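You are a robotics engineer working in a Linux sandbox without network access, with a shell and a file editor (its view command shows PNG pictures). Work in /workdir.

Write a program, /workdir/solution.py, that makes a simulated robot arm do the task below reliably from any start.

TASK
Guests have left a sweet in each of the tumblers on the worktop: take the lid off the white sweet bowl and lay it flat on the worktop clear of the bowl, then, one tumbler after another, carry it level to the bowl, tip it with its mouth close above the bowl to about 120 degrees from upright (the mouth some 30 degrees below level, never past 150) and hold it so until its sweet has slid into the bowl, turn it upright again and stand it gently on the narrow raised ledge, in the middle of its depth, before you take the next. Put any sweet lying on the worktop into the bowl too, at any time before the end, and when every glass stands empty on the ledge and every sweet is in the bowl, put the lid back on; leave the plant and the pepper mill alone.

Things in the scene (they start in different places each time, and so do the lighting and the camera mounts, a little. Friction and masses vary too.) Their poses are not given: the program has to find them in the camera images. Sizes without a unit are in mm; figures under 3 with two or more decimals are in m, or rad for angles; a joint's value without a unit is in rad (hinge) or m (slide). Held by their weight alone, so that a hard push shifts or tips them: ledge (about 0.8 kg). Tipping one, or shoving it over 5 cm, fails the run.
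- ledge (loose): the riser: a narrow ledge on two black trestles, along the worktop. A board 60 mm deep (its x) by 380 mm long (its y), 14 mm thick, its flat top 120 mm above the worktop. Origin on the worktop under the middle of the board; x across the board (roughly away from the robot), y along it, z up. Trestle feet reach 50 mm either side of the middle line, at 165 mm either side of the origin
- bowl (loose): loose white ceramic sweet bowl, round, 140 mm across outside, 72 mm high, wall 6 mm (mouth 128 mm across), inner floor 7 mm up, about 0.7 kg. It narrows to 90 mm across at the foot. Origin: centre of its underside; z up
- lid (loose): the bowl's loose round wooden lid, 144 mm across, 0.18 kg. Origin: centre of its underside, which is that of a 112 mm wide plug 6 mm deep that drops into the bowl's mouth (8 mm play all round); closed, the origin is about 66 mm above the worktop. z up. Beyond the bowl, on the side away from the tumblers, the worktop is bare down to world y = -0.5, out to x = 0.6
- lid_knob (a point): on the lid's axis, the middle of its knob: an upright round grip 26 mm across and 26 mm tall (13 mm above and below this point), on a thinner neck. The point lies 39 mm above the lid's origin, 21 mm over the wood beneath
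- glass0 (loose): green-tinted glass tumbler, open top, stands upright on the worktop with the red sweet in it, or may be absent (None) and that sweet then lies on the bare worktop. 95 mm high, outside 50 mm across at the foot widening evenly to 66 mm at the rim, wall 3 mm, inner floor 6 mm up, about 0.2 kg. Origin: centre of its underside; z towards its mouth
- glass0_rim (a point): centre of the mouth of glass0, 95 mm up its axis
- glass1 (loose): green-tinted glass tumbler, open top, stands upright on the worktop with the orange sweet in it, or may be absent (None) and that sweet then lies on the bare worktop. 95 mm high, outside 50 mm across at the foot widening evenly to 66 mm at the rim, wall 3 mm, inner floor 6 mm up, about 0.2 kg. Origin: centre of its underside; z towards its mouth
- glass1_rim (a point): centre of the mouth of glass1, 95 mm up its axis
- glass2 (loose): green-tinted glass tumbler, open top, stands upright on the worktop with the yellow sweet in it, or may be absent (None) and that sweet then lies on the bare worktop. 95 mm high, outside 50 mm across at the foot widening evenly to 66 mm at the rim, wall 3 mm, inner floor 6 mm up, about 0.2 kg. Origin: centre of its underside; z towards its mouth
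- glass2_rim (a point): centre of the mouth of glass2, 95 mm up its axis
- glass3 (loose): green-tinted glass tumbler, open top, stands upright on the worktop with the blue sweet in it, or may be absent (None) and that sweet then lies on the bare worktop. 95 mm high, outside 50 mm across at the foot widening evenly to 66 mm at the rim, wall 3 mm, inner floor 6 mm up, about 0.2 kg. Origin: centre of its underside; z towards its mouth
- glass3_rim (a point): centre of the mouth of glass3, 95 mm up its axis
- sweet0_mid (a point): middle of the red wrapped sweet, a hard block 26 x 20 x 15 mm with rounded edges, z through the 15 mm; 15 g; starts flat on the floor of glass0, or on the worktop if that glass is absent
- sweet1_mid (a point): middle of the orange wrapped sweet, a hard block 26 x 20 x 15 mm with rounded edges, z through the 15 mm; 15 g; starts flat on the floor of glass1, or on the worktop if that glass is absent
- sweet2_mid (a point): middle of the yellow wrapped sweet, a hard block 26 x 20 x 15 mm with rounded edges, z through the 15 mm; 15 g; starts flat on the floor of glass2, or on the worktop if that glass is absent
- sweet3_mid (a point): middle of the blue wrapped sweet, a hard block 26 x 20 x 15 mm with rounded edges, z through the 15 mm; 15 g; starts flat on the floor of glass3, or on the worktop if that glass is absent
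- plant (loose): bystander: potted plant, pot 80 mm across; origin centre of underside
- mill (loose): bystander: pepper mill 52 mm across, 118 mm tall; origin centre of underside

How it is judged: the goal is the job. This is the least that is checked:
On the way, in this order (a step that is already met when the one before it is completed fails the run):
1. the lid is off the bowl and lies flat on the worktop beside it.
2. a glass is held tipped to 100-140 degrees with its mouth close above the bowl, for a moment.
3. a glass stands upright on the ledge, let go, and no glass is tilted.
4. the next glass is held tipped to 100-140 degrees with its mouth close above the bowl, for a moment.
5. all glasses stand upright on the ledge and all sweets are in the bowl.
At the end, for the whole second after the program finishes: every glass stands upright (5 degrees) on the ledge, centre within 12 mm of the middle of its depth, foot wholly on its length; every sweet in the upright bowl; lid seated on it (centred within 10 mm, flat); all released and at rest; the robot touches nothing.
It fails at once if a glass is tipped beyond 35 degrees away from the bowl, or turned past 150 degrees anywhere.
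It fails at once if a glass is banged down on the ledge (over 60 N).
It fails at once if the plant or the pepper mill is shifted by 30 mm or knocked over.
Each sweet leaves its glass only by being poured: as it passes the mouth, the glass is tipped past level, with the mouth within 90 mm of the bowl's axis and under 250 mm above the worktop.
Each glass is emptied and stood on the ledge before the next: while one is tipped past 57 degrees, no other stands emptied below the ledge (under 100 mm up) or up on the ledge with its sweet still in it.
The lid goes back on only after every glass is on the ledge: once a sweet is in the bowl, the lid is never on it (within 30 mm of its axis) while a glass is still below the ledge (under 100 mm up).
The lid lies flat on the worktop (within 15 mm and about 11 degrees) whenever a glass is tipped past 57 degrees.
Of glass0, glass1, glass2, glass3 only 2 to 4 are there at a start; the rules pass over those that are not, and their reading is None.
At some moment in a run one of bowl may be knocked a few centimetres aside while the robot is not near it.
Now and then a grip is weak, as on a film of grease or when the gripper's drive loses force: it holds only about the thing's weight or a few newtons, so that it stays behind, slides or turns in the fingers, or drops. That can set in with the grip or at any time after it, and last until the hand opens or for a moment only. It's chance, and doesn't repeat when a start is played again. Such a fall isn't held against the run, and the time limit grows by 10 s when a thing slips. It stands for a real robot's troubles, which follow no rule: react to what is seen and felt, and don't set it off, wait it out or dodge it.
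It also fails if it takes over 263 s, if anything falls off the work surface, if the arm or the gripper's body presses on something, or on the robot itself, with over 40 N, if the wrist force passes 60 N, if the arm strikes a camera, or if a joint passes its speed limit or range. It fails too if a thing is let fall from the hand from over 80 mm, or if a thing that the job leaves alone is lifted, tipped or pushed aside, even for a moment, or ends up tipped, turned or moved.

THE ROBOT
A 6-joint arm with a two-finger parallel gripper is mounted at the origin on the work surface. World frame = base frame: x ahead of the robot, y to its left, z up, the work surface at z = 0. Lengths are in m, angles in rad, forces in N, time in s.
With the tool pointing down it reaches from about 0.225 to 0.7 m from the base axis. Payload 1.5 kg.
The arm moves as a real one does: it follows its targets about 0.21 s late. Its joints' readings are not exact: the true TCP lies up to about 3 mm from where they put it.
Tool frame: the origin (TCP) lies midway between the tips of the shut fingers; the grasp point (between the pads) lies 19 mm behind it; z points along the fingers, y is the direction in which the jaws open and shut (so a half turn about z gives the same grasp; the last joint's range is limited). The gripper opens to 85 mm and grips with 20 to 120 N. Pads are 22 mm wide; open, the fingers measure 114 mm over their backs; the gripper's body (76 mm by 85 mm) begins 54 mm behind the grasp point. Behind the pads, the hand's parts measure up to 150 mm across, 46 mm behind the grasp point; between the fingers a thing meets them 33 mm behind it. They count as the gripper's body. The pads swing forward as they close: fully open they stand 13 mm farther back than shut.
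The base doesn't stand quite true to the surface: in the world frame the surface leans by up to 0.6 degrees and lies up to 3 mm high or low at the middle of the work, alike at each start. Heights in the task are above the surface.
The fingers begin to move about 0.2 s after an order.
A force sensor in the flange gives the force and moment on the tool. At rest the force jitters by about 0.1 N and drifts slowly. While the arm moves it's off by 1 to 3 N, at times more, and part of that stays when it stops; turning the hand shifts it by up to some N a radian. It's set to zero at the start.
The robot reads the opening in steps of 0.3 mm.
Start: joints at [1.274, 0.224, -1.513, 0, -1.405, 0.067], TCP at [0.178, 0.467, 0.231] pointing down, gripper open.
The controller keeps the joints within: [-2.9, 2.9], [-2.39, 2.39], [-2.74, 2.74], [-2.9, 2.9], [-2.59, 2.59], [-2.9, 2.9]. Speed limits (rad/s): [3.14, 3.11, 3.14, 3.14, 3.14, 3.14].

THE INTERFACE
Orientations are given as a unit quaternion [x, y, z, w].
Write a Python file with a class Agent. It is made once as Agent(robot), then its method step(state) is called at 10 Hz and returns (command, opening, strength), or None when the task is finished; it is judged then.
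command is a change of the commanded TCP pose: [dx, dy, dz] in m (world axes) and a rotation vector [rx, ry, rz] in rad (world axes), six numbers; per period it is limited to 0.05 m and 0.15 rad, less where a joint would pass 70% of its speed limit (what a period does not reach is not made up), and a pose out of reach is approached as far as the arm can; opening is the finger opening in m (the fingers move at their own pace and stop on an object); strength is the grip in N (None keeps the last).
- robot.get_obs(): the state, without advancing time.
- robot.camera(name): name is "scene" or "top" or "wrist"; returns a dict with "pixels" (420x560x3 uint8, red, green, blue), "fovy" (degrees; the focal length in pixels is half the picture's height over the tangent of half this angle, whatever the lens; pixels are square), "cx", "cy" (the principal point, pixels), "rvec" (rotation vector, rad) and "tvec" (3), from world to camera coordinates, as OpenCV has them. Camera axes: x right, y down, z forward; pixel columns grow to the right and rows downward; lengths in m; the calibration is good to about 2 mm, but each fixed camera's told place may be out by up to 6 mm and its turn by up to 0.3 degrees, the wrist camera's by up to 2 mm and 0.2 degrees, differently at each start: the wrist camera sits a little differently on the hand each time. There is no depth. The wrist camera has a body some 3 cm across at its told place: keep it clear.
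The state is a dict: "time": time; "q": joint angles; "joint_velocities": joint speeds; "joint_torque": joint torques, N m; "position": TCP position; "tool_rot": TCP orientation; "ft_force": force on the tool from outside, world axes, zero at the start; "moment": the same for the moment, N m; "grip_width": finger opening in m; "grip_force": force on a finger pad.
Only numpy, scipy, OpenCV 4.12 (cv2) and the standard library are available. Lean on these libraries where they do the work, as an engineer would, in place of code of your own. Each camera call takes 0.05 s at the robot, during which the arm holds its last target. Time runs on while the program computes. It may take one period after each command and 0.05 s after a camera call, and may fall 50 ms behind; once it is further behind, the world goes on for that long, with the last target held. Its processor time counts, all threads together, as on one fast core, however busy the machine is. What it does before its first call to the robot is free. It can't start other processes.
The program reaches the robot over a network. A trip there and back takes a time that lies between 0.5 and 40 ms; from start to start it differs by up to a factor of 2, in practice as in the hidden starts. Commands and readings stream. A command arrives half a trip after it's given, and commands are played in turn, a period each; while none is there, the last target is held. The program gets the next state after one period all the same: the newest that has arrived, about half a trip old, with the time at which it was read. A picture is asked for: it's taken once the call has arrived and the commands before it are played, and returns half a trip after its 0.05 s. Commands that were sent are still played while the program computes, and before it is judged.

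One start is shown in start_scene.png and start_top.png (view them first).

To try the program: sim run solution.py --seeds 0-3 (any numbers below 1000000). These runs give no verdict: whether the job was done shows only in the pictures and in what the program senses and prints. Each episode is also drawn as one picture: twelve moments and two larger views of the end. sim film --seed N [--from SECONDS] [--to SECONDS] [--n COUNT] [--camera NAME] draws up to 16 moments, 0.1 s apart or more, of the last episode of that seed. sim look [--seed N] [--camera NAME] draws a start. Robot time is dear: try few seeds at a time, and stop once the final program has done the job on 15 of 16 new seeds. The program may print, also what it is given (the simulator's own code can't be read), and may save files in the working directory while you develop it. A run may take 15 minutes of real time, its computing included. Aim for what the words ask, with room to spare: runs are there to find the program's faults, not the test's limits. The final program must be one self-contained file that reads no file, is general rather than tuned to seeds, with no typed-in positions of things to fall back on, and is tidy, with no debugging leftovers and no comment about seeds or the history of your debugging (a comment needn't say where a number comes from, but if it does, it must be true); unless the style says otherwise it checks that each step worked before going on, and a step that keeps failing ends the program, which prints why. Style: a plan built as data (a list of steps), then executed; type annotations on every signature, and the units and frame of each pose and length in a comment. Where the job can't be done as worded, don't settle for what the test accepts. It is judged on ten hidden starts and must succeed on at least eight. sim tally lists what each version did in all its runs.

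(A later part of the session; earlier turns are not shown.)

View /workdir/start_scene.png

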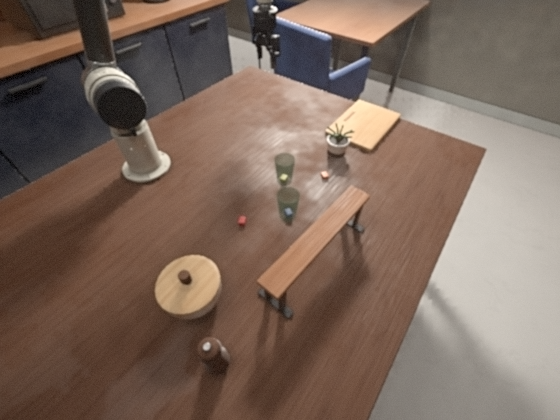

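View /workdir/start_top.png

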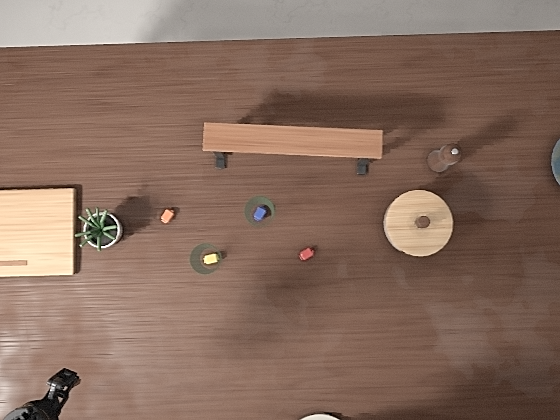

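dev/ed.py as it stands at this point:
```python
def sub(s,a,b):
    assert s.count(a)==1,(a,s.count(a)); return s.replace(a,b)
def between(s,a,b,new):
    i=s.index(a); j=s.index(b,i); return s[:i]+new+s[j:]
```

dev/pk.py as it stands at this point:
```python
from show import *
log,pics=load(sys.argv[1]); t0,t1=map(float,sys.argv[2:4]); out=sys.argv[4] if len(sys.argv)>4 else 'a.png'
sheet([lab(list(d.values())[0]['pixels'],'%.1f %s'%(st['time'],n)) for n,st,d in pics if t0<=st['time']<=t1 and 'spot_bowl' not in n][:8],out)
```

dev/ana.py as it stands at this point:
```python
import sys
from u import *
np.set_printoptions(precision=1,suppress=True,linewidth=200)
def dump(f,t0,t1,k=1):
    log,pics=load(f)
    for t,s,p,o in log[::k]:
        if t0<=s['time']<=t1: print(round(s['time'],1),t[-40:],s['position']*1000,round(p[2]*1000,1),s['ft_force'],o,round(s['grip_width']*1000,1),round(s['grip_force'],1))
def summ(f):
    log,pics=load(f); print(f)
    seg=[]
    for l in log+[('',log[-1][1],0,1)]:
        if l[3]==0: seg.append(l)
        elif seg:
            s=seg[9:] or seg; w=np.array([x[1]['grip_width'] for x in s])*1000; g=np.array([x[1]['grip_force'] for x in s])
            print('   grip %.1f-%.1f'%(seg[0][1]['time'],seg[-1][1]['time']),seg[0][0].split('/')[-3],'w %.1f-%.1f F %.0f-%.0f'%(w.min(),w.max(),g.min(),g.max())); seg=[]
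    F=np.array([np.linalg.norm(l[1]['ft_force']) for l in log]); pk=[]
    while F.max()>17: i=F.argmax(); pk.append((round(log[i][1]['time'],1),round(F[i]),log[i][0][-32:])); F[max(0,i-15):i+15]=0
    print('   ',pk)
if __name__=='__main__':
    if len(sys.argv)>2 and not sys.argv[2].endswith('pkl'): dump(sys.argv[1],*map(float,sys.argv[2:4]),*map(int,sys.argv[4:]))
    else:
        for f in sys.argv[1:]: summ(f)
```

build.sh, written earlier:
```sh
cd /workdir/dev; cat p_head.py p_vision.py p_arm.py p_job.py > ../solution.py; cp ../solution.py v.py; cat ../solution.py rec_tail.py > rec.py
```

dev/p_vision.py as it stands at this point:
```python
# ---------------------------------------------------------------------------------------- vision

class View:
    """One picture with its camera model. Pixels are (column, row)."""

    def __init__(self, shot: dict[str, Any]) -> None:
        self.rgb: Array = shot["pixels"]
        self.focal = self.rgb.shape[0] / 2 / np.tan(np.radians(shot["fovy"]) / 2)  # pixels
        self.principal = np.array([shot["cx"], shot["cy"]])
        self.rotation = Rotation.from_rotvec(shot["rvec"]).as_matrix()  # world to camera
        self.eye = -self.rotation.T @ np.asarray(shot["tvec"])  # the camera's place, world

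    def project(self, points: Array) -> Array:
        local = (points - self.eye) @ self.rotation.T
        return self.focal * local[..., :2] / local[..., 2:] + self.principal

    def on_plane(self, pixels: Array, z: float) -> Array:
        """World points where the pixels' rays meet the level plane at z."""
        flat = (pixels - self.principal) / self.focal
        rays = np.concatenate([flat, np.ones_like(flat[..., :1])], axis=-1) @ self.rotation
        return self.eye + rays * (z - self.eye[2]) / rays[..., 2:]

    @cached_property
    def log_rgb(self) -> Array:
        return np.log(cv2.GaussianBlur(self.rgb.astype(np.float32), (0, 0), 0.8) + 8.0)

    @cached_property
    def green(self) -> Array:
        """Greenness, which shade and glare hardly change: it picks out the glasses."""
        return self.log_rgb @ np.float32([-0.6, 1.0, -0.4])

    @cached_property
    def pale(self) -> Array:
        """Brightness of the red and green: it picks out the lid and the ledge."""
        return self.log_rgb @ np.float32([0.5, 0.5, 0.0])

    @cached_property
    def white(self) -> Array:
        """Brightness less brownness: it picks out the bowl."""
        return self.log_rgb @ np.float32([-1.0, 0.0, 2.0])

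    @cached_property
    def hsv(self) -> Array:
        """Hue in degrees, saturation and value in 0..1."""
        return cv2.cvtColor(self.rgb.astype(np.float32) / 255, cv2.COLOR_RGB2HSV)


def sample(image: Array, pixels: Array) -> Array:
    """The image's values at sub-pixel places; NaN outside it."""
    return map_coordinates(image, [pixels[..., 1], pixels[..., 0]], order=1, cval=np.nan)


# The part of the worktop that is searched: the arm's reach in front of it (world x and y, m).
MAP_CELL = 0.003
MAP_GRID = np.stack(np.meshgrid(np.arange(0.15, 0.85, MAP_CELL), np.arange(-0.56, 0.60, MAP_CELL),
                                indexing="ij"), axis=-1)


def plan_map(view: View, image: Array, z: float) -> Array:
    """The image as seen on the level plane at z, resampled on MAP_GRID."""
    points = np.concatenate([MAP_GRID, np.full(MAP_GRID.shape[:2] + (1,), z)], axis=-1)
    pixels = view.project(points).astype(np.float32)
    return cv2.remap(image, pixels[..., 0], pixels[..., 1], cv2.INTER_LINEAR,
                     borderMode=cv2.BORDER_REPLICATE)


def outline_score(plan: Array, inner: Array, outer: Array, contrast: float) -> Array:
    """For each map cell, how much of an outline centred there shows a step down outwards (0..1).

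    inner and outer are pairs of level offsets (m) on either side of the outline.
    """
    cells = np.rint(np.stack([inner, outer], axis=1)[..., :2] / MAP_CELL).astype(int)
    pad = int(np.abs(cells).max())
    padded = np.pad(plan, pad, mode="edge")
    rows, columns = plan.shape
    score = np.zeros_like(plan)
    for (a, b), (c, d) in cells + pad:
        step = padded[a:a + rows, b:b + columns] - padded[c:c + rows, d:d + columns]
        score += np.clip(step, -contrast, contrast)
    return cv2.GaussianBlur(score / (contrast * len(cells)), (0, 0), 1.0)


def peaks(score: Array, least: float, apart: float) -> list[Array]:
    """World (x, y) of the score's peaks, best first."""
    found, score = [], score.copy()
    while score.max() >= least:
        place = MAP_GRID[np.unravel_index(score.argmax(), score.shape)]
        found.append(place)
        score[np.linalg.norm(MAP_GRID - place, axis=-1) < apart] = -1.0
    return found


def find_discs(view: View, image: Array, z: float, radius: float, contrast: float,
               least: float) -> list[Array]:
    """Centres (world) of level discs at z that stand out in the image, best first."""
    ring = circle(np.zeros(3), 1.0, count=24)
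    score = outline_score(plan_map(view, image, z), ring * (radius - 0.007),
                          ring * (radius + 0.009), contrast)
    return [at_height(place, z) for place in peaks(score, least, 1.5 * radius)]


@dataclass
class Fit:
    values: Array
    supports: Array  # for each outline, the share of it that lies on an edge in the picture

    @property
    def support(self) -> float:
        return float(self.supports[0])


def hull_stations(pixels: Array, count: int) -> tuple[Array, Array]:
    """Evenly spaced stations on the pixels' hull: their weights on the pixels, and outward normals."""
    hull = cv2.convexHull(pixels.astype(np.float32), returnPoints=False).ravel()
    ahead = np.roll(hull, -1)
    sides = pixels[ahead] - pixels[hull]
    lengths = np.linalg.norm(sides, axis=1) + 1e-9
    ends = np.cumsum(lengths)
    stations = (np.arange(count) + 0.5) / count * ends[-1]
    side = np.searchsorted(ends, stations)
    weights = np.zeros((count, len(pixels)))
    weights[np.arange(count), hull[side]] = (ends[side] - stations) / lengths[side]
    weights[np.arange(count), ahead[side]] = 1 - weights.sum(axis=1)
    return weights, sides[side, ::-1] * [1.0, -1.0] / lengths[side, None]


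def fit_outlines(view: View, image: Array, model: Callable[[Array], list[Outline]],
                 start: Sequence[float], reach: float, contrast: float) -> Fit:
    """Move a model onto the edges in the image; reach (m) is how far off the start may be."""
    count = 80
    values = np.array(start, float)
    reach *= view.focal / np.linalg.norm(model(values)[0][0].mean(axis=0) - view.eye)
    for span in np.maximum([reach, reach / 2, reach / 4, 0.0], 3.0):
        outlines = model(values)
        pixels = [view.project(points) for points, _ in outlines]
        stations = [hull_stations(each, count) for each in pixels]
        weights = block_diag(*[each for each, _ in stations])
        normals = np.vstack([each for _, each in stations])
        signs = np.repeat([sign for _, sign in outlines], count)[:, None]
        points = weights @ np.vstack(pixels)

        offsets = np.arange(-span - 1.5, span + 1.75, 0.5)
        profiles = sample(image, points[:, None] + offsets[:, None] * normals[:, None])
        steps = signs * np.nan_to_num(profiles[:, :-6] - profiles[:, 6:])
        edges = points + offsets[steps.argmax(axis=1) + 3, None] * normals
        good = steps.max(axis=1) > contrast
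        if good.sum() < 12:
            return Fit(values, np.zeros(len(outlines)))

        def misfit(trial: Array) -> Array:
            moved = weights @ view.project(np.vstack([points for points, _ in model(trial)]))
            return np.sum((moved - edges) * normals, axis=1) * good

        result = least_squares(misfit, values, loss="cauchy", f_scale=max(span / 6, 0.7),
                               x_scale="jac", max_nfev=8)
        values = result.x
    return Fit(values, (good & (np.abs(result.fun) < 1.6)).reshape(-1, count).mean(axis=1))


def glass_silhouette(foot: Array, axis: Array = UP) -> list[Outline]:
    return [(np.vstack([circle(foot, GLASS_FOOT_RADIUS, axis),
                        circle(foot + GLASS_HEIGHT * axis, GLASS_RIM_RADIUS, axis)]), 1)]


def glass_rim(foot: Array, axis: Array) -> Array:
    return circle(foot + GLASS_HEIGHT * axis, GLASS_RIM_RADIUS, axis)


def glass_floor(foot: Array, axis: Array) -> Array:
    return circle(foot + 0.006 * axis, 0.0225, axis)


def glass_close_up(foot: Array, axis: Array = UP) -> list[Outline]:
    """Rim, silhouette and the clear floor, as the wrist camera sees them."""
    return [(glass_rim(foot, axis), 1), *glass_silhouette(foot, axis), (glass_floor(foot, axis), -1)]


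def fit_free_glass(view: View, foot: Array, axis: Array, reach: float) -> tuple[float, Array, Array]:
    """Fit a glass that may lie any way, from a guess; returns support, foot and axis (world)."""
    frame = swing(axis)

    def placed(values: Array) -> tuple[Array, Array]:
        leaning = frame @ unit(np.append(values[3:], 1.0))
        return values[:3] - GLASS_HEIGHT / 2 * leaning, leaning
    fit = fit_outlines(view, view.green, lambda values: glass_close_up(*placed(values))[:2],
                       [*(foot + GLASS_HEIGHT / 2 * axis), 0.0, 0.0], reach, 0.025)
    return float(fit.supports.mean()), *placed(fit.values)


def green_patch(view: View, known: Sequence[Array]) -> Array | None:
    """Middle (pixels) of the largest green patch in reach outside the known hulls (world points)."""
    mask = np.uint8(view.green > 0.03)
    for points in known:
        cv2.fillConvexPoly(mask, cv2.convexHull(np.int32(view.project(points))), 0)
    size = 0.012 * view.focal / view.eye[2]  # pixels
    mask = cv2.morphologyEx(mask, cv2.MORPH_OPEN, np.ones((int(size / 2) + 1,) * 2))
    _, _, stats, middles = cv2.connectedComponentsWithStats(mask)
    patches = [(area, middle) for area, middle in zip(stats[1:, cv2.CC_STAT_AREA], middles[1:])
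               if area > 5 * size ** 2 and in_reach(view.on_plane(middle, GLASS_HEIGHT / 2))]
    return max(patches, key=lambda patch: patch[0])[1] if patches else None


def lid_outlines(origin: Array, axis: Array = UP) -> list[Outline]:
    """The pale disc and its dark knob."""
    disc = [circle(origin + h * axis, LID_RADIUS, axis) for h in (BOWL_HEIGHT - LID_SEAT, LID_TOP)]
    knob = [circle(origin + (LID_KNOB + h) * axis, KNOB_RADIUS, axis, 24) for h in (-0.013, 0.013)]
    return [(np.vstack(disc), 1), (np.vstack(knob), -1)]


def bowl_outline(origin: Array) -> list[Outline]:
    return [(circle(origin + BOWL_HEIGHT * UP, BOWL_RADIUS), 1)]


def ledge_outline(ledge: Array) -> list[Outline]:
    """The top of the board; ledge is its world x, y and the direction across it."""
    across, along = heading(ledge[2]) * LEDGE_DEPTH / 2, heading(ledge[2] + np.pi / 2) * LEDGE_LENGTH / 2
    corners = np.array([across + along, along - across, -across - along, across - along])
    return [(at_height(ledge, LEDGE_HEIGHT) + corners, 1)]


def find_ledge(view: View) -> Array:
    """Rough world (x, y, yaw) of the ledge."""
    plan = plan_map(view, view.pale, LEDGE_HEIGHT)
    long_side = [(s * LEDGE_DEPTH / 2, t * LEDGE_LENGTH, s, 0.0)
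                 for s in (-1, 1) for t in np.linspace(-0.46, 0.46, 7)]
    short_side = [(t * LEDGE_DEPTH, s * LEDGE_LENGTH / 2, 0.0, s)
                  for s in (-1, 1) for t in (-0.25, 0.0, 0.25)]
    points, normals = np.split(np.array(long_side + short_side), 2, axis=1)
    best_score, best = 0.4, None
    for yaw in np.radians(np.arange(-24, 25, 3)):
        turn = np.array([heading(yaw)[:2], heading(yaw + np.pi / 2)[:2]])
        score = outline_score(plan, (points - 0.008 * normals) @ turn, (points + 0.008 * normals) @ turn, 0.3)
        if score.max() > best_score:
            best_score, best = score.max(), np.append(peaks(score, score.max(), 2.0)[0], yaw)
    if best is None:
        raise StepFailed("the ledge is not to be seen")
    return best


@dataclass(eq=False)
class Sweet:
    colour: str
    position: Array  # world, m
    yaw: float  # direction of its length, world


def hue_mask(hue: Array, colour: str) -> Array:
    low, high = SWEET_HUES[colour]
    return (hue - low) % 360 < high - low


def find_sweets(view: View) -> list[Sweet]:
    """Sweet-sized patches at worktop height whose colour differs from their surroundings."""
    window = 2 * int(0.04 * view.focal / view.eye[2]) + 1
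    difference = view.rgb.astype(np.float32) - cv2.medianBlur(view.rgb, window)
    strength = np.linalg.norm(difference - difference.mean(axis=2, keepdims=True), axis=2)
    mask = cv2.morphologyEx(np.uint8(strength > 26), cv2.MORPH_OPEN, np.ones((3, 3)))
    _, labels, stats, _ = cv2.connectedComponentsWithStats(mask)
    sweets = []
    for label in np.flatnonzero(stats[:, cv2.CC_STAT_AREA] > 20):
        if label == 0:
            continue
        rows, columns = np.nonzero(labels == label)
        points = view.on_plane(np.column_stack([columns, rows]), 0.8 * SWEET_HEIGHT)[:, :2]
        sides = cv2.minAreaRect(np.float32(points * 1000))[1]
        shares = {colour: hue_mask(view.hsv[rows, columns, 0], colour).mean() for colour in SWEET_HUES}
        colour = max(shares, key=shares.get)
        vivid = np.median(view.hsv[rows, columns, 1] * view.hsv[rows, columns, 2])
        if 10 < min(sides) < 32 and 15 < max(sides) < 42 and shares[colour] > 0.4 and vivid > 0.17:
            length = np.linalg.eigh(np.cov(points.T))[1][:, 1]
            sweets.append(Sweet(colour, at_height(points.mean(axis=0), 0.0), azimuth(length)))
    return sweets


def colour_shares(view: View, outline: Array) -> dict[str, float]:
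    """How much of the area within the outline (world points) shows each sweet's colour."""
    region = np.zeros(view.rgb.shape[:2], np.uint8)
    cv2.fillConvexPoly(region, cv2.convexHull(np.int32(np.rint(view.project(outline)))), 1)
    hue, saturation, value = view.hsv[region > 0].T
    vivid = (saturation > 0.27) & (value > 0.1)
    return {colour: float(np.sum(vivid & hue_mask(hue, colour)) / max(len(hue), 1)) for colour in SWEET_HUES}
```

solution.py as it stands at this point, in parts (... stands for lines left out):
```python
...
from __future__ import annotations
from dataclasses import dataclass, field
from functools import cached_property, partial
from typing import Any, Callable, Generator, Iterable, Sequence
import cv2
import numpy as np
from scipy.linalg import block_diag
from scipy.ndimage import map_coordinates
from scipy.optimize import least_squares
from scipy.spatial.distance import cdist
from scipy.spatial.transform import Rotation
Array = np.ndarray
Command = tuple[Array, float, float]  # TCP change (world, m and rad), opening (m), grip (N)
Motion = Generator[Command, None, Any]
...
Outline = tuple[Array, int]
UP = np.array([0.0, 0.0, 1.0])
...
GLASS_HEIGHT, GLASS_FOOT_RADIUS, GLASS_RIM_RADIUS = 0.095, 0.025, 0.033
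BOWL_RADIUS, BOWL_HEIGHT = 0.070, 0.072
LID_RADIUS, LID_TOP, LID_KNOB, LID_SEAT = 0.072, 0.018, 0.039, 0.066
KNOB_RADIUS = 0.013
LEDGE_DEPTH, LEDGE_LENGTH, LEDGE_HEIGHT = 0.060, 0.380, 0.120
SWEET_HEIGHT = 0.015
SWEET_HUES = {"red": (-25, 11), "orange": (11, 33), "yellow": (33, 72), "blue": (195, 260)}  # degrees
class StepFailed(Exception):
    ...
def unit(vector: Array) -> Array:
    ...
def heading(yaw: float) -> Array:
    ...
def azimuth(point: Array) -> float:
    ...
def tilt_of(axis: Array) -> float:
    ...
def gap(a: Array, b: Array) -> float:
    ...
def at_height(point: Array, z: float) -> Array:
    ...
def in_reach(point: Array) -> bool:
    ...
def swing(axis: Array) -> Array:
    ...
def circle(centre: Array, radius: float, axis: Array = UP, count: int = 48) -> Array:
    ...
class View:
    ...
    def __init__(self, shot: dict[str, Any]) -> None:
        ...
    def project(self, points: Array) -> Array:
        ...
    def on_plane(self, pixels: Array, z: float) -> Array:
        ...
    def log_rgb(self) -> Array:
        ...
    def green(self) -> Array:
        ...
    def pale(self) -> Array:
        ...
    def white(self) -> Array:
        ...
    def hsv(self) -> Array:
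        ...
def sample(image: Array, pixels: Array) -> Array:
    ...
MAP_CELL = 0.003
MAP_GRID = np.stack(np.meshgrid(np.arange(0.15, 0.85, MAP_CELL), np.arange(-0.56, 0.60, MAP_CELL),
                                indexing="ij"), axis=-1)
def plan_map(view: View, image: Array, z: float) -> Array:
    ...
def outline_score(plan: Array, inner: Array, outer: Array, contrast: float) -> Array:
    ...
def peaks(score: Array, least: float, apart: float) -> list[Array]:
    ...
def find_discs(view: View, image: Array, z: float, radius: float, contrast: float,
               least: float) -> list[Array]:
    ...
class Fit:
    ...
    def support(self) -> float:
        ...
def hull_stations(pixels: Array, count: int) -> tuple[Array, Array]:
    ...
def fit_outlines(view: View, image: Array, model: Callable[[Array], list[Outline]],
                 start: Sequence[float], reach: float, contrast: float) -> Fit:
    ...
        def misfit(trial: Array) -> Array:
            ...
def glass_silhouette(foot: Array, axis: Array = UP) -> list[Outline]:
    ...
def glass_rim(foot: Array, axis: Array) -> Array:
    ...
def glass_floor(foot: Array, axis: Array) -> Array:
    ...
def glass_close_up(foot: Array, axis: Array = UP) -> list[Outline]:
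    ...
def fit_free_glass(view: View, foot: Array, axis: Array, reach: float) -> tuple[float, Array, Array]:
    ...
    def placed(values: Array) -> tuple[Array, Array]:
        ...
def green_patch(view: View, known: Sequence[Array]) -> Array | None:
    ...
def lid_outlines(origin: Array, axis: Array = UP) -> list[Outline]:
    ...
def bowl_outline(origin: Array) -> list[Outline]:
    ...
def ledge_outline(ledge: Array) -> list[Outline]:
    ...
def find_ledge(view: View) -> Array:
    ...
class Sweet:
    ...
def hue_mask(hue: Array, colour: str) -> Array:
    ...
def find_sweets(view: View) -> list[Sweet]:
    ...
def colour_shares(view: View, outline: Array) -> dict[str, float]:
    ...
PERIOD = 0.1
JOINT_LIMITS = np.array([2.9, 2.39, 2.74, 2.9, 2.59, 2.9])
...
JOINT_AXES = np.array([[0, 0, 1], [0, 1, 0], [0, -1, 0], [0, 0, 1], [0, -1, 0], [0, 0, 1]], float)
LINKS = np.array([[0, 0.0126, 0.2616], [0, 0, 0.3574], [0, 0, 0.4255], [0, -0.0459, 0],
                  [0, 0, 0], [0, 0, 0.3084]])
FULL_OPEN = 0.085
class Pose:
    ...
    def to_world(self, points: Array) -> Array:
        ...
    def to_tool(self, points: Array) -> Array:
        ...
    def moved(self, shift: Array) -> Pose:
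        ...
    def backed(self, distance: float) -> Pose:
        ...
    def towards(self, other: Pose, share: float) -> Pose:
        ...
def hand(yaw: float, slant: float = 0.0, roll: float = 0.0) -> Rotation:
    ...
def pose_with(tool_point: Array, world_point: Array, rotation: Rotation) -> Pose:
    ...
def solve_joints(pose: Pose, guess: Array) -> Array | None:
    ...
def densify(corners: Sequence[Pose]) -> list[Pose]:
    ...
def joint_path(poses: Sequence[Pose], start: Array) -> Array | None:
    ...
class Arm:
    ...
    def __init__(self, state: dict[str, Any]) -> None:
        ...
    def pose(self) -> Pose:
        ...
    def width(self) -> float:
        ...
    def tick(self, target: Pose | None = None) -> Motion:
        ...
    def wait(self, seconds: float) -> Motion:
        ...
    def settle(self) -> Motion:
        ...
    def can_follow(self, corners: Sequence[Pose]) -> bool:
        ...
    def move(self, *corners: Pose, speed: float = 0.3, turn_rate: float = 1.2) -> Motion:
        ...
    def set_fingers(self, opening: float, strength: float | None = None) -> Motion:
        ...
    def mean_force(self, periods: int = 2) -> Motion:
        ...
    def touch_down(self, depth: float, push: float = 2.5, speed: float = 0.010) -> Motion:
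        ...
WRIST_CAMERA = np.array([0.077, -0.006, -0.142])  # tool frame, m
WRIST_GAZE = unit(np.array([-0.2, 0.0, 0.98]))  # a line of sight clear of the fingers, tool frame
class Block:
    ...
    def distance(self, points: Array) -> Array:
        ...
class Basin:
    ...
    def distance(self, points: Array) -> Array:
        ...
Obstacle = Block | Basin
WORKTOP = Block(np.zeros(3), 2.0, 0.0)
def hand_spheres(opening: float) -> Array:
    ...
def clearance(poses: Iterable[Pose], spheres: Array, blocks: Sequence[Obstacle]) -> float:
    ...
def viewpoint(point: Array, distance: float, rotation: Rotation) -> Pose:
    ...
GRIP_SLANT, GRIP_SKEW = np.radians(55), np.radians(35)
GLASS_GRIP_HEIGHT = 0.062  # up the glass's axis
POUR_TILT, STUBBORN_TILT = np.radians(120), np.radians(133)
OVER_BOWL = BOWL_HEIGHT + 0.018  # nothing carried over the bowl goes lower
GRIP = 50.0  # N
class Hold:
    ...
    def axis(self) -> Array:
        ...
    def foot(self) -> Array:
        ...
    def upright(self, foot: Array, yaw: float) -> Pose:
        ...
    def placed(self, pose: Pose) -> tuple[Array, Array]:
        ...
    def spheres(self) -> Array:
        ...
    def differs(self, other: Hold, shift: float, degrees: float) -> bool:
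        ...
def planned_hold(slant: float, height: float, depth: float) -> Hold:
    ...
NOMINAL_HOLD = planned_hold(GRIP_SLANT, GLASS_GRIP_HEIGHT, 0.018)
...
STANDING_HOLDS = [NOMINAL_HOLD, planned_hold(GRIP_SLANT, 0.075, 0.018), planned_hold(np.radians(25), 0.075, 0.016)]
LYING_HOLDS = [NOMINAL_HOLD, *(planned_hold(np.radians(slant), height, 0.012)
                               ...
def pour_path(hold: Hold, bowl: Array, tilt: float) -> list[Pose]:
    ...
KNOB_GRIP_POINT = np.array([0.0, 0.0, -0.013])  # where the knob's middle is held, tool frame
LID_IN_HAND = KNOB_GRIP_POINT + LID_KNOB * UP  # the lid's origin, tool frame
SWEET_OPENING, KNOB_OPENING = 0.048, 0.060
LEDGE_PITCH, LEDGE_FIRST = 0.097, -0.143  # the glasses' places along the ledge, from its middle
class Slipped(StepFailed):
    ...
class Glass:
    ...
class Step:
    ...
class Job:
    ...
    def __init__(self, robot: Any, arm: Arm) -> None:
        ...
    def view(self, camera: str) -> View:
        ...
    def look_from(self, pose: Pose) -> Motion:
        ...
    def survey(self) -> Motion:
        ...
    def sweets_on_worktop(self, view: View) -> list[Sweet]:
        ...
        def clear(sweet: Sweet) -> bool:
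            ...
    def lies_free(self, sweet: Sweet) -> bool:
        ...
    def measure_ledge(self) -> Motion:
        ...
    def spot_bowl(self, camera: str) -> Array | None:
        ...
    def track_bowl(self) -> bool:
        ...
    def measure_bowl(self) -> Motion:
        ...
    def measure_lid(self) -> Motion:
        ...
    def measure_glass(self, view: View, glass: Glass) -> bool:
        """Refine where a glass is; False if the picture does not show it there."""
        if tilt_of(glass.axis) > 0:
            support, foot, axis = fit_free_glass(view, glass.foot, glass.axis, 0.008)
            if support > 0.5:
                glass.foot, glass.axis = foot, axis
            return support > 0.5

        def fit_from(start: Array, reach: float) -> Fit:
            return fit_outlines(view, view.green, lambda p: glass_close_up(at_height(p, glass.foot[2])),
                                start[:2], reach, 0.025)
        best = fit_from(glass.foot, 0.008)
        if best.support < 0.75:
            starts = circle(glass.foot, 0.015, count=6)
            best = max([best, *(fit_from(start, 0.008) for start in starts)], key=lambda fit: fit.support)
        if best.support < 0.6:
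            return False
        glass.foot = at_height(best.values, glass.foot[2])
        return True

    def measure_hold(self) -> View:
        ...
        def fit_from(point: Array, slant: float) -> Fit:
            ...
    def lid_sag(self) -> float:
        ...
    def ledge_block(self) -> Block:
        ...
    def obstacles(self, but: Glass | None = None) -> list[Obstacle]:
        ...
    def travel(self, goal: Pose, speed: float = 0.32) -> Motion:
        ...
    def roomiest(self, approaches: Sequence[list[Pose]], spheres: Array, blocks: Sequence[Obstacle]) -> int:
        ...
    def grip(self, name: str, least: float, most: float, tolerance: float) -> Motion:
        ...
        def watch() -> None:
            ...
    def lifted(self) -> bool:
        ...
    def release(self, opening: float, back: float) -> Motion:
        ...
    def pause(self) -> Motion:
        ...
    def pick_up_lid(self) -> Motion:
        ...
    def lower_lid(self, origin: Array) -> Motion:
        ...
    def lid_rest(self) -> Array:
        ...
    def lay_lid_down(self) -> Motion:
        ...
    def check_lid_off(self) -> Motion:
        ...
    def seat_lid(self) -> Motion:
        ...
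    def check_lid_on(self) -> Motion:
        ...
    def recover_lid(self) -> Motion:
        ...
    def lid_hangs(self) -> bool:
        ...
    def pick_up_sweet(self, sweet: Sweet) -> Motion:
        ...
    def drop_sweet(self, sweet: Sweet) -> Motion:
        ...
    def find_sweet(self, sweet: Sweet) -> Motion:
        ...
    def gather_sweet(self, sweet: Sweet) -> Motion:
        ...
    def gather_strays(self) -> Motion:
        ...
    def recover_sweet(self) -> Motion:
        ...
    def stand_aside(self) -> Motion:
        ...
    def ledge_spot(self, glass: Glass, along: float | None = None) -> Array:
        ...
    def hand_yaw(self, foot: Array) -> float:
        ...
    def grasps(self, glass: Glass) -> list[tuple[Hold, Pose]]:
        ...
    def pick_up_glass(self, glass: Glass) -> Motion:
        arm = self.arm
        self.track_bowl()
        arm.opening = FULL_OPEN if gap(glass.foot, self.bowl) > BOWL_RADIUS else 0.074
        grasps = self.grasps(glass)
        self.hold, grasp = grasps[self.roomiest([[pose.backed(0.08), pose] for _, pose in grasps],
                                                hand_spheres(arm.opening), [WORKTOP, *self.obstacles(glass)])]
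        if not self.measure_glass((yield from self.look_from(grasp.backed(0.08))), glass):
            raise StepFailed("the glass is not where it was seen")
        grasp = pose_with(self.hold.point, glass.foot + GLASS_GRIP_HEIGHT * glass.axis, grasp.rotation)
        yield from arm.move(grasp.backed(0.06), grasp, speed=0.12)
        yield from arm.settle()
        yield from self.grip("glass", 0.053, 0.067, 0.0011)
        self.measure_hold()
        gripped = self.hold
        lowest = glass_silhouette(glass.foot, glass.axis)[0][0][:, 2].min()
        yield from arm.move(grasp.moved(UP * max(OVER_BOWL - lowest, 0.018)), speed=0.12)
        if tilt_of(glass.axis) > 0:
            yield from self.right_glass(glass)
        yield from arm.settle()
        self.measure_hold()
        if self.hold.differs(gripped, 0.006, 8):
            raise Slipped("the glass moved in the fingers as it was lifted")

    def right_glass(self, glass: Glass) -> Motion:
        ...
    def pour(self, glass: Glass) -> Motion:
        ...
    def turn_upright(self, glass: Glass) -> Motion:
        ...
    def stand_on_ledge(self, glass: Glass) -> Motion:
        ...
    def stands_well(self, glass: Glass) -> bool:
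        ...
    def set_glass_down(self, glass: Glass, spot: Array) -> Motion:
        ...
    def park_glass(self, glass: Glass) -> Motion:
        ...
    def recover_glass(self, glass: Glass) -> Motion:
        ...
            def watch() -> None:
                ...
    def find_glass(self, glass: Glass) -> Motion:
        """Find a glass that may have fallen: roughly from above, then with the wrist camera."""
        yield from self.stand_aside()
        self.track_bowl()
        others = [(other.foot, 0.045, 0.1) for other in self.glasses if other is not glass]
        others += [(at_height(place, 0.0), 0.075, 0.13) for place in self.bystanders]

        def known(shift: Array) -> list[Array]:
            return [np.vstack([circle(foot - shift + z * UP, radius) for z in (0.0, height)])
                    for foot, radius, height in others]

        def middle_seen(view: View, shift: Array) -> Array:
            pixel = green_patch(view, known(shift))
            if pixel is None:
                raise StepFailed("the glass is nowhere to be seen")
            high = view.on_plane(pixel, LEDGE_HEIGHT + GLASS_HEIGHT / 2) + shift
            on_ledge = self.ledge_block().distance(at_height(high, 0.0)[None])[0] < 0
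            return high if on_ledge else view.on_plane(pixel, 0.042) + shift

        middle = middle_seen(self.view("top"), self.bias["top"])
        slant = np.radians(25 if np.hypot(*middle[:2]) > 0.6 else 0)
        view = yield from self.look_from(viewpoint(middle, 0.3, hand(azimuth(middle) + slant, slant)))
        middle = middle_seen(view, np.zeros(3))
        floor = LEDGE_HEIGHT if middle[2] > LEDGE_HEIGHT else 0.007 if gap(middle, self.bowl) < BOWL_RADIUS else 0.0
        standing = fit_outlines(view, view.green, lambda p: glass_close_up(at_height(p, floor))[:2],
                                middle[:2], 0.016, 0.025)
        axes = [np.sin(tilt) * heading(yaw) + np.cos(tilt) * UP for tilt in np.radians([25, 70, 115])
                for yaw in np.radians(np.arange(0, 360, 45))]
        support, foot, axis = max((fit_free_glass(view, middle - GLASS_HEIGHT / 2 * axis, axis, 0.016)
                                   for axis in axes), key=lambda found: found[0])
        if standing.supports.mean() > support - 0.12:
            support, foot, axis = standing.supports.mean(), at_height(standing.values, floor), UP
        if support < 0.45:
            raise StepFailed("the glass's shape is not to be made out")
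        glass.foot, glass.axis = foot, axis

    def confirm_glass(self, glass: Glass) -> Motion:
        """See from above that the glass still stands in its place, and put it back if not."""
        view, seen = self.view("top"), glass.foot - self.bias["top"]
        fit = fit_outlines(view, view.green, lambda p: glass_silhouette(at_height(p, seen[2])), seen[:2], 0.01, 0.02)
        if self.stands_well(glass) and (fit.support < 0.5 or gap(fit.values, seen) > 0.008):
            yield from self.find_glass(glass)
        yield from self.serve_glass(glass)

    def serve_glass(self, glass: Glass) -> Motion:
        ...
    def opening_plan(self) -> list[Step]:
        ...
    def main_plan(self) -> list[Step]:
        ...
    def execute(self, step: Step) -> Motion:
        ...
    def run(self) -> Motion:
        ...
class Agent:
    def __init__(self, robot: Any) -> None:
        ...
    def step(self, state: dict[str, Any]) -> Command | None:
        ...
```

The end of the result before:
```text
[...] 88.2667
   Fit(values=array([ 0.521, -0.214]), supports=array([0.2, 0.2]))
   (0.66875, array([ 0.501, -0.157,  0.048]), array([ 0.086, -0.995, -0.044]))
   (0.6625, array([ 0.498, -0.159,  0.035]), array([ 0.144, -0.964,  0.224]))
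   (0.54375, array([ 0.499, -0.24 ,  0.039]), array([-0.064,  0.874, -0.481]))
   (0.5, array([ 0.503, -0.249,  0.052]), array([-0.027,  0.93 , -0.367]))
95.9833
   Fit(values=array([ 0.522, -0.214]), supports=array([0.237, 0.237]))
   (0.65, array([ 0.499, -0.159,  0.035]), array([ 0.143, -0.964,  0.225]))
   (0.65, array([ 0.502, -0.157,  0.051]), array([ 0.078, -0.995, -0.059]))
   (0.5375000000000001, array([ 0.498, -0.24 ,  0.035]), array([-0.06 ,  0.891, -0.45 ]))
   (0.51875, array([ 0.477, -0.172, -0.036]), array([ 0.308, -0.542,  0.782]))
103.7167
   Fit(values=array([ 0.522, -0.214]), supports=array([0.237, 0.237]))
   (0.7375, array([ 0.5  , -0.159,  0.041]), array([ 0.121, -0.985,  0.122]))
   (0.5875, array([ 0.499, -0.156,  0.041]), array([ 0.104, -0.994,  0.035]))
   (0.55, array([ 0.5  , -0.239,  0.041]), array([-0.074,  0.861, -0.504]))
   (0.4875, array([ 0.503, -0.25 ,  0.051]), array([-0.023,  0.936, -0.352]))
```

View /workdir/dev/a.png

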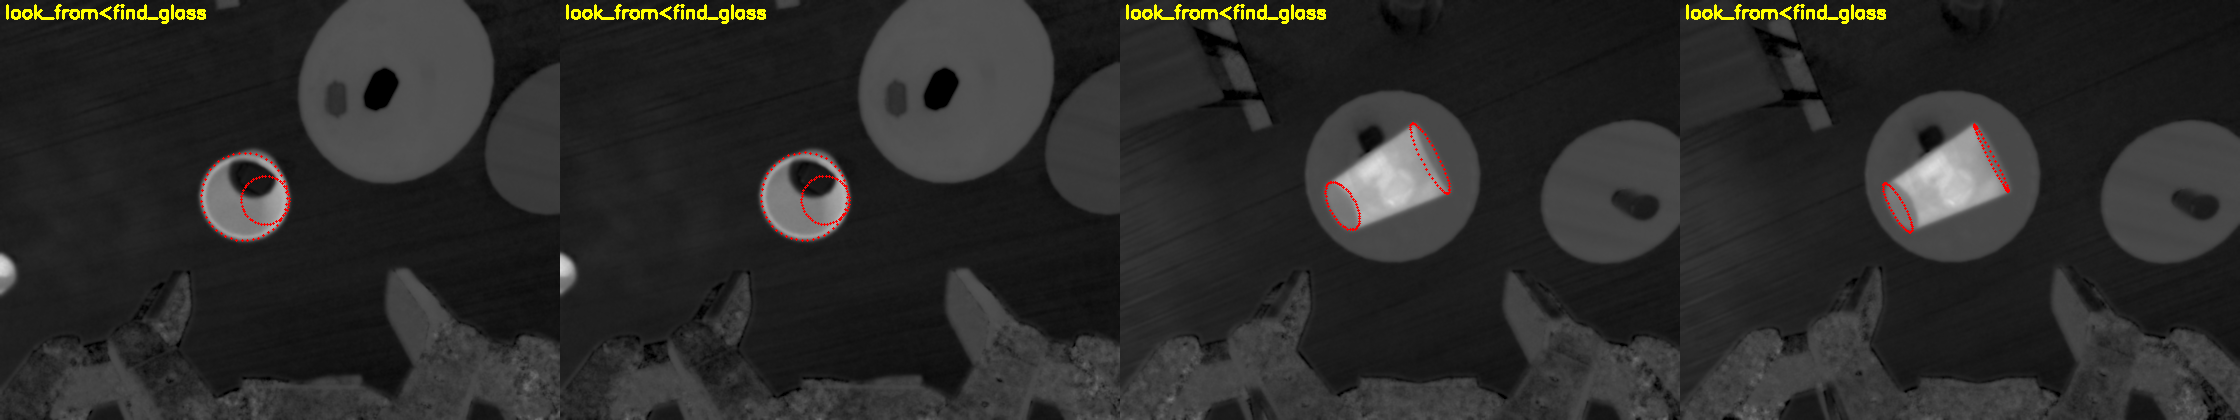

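```bash
cd /workdir/dev; python3 - <<'E'
from ed import *
import re
s=open('p_vision.py').read()
s=between(s,"def fit_outlines(","def glass_silhouette",'''def fit_outlines(views: Sequence[View], channel: str, model: Callable[[Array], list[Outline]],
                 start: Sequence[float], reach: float, contrast: float) -> Fit:
    """Move a model onto the edges in a channel of the views; reach (m) is how far off the start may be."""
    count = 80
    values = np.array(start, float)
    reach *= views[0].focal / np.linalg.norm(model(values)[0][0].mean(axis=0) - views[0].eye)

    def projected(trial: Array) -> list[Array]:
        outlines = model(trial)
        return [view.project(points) for view in views for points, _ in outlines]

    signs = np.repeat([sign for _, sign in model(values)] * len(views), count)[:, None]
    for span in np.maximum([reach, reach / 2, reach / 4, 0.0], 3.0):
        pixels = projected(values)
        stations = [hull_stations(each, count) for each in pixels]
        weights = block_diag(*[each for each, _ in stations])
        normals = np.vstack([each for _, each in stations])
        points = weights @ np.vstack(pixels)

        offsets = np.arange(-span - 1.5, span + 1.75, 0.5)
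        probes = np.split(points[:, None] + offsets[:, None] * normals[:, None], len(views))
        profiles = np.vstack([sample(getattr(view, channel), each) for view, each in zip(views, probes)])
        steps = signs * np.nan_to_num(profiles[:, :-6] - profiles[:, 6:])
        edges = points + offsets[steps.argmax(axis=1) + 3, None] * normals
        good = steps.max(axis=1) > contrast
        if good.sum() < 12:
            return Fit(values, np.zeros(len(pixels) // len(views)))

        def misfit(trial: Array) -> Array:
            return np.sum((weights @ np.vstack(projected(trial)) - edges) * normals, axis=1) * good

        result = least_squares(misfit, values, loss="cauchy", f_scale=max(span / 6, 0.7),
                               x_scale="jac", max_nfev=8)
        values = result.x
    return Fit(values, (good & (np.abs(result.fun) < 1.6)).reshape(len(views), -1, count).mean(axis=(0, 2)))


''')
s=sub(s,"def fit_free_glass(view: View, foot: Array, axis: Array, reach: float)","def fit_fallen_glass(views: Sequence[View], middle: Array, axis: Array)")
s=between(s,"    fit = fit_outlines(view, view.green, lambda values","\n\ndef green_patch",'''    fit = fit_outlines(views, "green", lambda values: glass_silhouette(*placed(values)),
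                       [*middle, 0.0, 0.0], 0.018, 0.025)
    return fit.support, *placed(fit.values)
''')
open('p_vision.py','w').write(s)
s=open('p_job.py').read()
s=re.sub(r'fit_outlines\(view, view\.(\w+),',r'fit_outlines([view], "\1",',s)
s=between(s,"        if tilt_of(glass.axis) > 0:\n            support, foot","        def fit_from(start",'''        if tilt_of(glass.axis) > 0:
            fit = fit_outlines([view], "green", lambda p: glass_silhouette(p, glass.axis), glass.foot, 0.008, 0.025)
            if fit.support > 0.45:
                glass.foot = fit.values
            return fit.support > 0.45

''')
s=between(s,"        slant = np.radians(25 if","    def confirm_glass",'''        views = []
        for slant in np.radians([0, 40] if np.hypot(*middle[:2]) < 0.6 else [22, 55]):
            rotation = hand(azimuth(middle) + GRIP_SKEW, slant)
            views.append((yield from self.look_from(viewpoint(middle, 0.3, rotation))))
        middle = middle_seen(views[0], np.zeros(3))
        floor = LEDGE_HEIGHT if middle[2] > LEDGE_HEIGHT else 0.007 if gap(middle, self.bowl) < BOWL_RADIUS else 0.0
        standing = fit_outlines(views, "green", lambda p: glass_silhouette(at_height(p, floor)),
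                                middle[:2], 0.018, 0.025)
        support, foot, axis = standing.support, at_height(standing.values, floor), UP
        if support < 0.75:
            axes = [np.sin(tilt) * heading(yaw) + np.cos(tilt) * UP for tilt in np.radians([30, 75, 115])
                    for yaw in np.radians(np.arange(0, 360, 45))]
            fallen = max((fit_fallen_glass(views, middle, axis) for axis in axes), key=lambda found: found[0])
            if fallen[0] > support + 0.1:
                support, foot, axis = fallen
        if support < 0.45:
            raise StepFailed("the glass's shape is not to be made out")
        glass.foot, glass.axis = foot, axis

''')
open('p_job.py','w').write(s)
E
sh build.sh; cat >> build.sh <<'E'
mk(){ (cat rec.py; echo "FAULTS=$2"; cat inj_tail.py) > $1; }
E
. ./build.sh
mk i1.py "[('serve_glass/pour/move',8,4,.012),('stand_on_ledge/move',9,4,.012)]"
mk i2.py "[('pour/wait',4,4,.012)]"
cd ..; sim run dev/i1.py --seeds 0 > dev/o1 & sim run dev/i2.py --seeds 2 > dev/o2 ; wait; cat dev/o1 dev/o2
```

```text
seed 0: ran (132.62 s, 3.18 s of it while the program computed)
  peaks (forces smoothed over 0.04 s; joint_speed as a share of its limit): {'wrist_N': 18.4, 'joint_speed': 0.52}
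  printed:
      0.1 s  done: survey the worktop
      3.4 s  done: measure the ledge
      9.1 s  failed: take the lid off: the lid is not to be seen in the hand
     24.0 s  done: take the lid off
     26.0 s  done: measure the bowl
     43.9 s  done: put the loose blue sweet in the bowl
     63.5 s  done: put the loose red sweet in the bowl
    INJECT 71.4 ('serve_glass/pour/move', 8, 4, 0.012)
     71.7 s  failed: empty the glass with the orange sweet and stand it on the ledge: the glass slipped in the fingers
     72.1 s  the glass has left the fingers
    INJECT 99.6 ('stand_on_ledge/move', 9, 4, 0.012)
     99.9 s  failed: empty the glass with the orange sweet and stand it on the ledge: the glass slipped in the fingers
    100.3 s  the glass has left the fingers
    111.3 s  failed: empty the glass with the orange sweet and stand it on the ledge: there is no room for the hand
    120.7 s  failed: empty the glass with the orange sweet and stand it on the ledge: there is no room for the hand
    130.2 s  failed: empty the glass with the orange sweet and stand it on the ledge: there is no room for the hand
    Giving up: could not empty the glass with the orange sweet and stand it on the ledge in 5 tries.
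    REC /workdir/dev/rec/085619_719.pkl miss [[-80.3, -137.3, -90.9], [-232.4, 315.5, -120.0]] lid [ -91.6 -170.4  -63.8]
seed 0 drawn, picture: /workdir/pics/film_26_0.png
1 run
seed 2: stopped at 89.68 s: the arm or the gripper's body pressed on something with over 40 N (gripper body on bowl_c17) (89.68 s, 1.32 s of it while the program computed)
  peaks (forces smoothed over 0.04 s; joint_speed as a share of its limit): {'wrist_N': 36.31, 'joint_speed': 0.52}
  printed:
      0.1 s  done: survey the worktop
      3.4 s  done: measure the ledge
     17.5 s  done: take the lid off
     19.5 s  done: measure the bowl
     39.9 s  done: put the loose blue sweet in the bowl
     56.8 s  done: put the loose orange sweet in the bowl
    INJECT 69.5 ('pour/wait', 4, 4, 0.012)
     69.8 s  failed: empty the glass with the yellow sweet and stand it on the ledge: the glass slipped in the fingers
     70.2 s  the glass has left the fingers
     88.8 s  failed: empty the glass with the yellow sweet and stand it on the ledge: the glass is not to be seen in the hand
seed 2 drawn, picture: /workdir/pics/film_25_2.png
1 run
```

```bash
cd /workdir/dev; python3 pk.py rec/085619_719.pkl 8 14 a.png; python3 pk.py rec/085619_719.pkl 99 112 b.png; python3 -c "
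import cv2,numpy as np
cv2.imwrite('a.png',np.vstack([cv2.imread('a.png')[:420],cv2.imread('b.png')[:420]]))"; python3 ana.py rec/085619_719.pkl 7.3 9.6; cd ..; sim film --seed 2 --from 86 --to 89.6 --n 8 --camera wrist
```

View /workdir/dev/a.png

```text
7.3 pick_up_lid/settle/wait [ 484.4 -168.8   92.8] 91.0 [ 4.7 -6.4 -0.3] 0.06 60.0 0.0
7.4 pick_up_lid/grip/set_fingers/wait [ 484.5 -168.9   92.2] 91.0 [ 4.6 -6.5  0.1] 0.0 60.0 0.0
7.5 pick_up_lid/grip/set_fingers/wait [ 484.5 -168.9   91.9] 91.0 [ 4.8 -6.6 -0. ] 0.0 60.0 0.0
7.6 pick_up_lid/grip/set_fingers/wait [ 484.5 -168.8   91.8] 91.0 [ 4.9 -6.4 -0.1] 0.0 60.0 0.0
7.7 pick_up_lid/grip/set_fingers/wait [ 484.5 -168.8   91.7] 91.0 [ 4.9 -6.3 -0.2] 0.0 49.3 0.0
7.8 pick_up_lid/grip/set_fingers [ 484.4 -168.8   91.6] 91.0 [ 5.2 -6.  -0.3] 0.0 34.4 0.0
7.9 pick_up_lid/grip/set_fingers [ 484.6 -168.9   91.7] 91.0 [ 4.8 -6.4  9.4] 0.0 24.6 48.6
8.0 pick_up_lid/move [ 484.6 -168.9   91.7] 91.5 [ 4.7 -6.5 10.3] 0.0 24.6 48.6
8.1 pick_up_lid/move [ 484.5 -168.8   91.6] 93.8 [ 5.  -6.2  0.5] 0.0 24.6 49.0
8.2 pick_up_lid/move [ 484.4 -168.8   91.5] 98.8 [ 4.9 -6.3 -0.6] 0.0 25.7 6.5
8.3 pick_up_lid/move [ 484.5 -168.8   91.5] 106.0 [ 5.  -6.  -0.6] 0.0 25.7 5.7
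8.4 pick_up_lid/move [ 484.1 -168.7   91.6] 113.2 [ 5.2 -6.  -0. ] 0.0 25.7 5.6
8.5 pick_up_lid/move [ 481.1 -167.8   93.5] 118.2 [ 4.6 -5.7 -1.5] 0.0 25.7 5.3
8.6 pick_up_lid/move [ 482.  -168.1  101.4] 120.5 [ 4.4 -7.4 -1.6] 0.0 25.7 4.0
8.7 pick_up_lid/move [ 483.7 -168.6  110.1] 121.0 [ 4.  -6.8 -0.3] 0.0 25.7 4.2
8.8 pick_up_lid/settle/wait [ 484.2 -168.7  116. ] 121.0 [ 4.6 -6.3 -1. ] 0.0 25.3 5.6
8.9 pick_up_lid/settle/wait [ 484.3 -168.7  119.1] 121.0 [ 4.  -6.6 -1.1] 0.0 25.3 5.6
9.0 pick_up_lid/settle/wait [ 484.3 -168.7  120.4] 121.0 [ 3.8 -7.  -0.7] 0.0 25.0 5.6
9.1 recover_lid/settle/wait [ 484.2 -168.7  120.9] 121.0 [ 3.5 -6.9 -1.1] 0.0 25.0 5.6
9.3 recover_lid/settle/wait [ 484.3 -168.7  121.3] 121.0 [ 3.8 -6.8 -0.7] 0.0 25.0 5.6
9.4 recover_lid/settle/wait [ 484.3 -168.7  121.4] 121.0 [ 4.  -6.8 -0.9] 0.0 25.0 5.6
9.5 recover_lid/release/set_fingers/wait [ 484.3 -168.7  121.5] 121.0 [ 3.8 -6.9 -0.9] 0.06 24.6 5.6
picture: /workdir/pics/part_1_2.png
```

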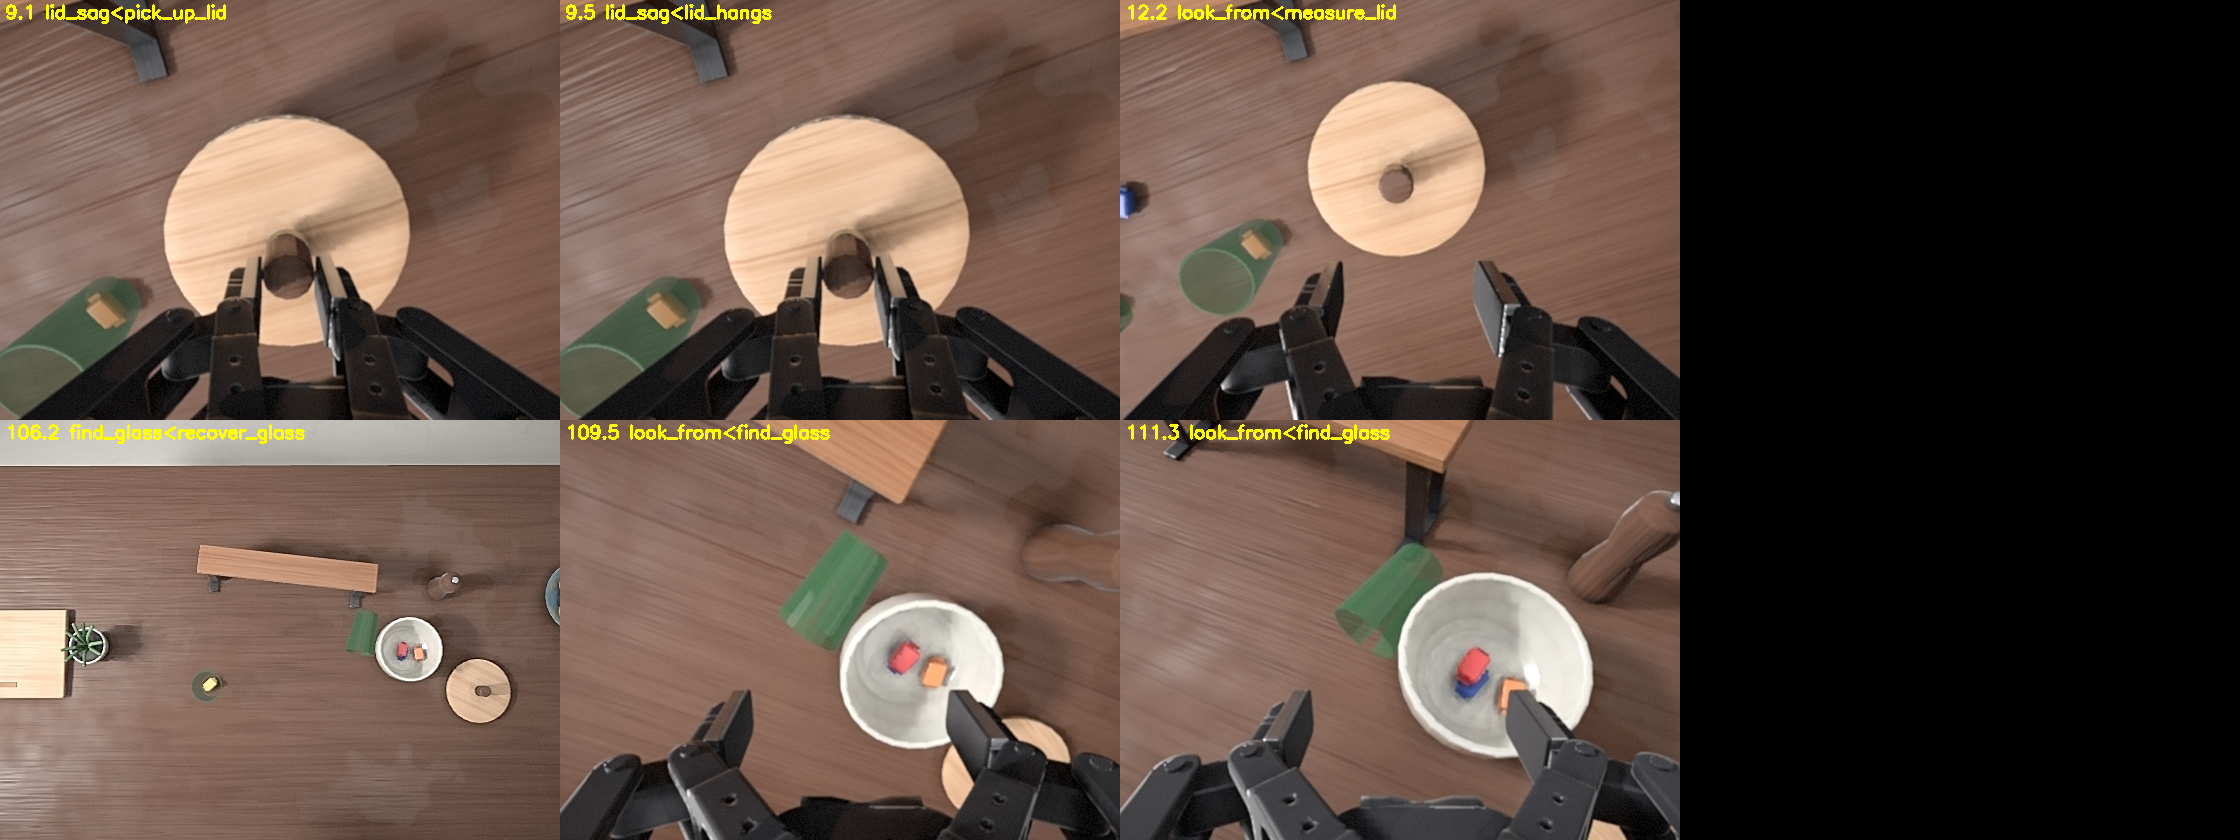

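View /workdir/pics/part_1_2.png

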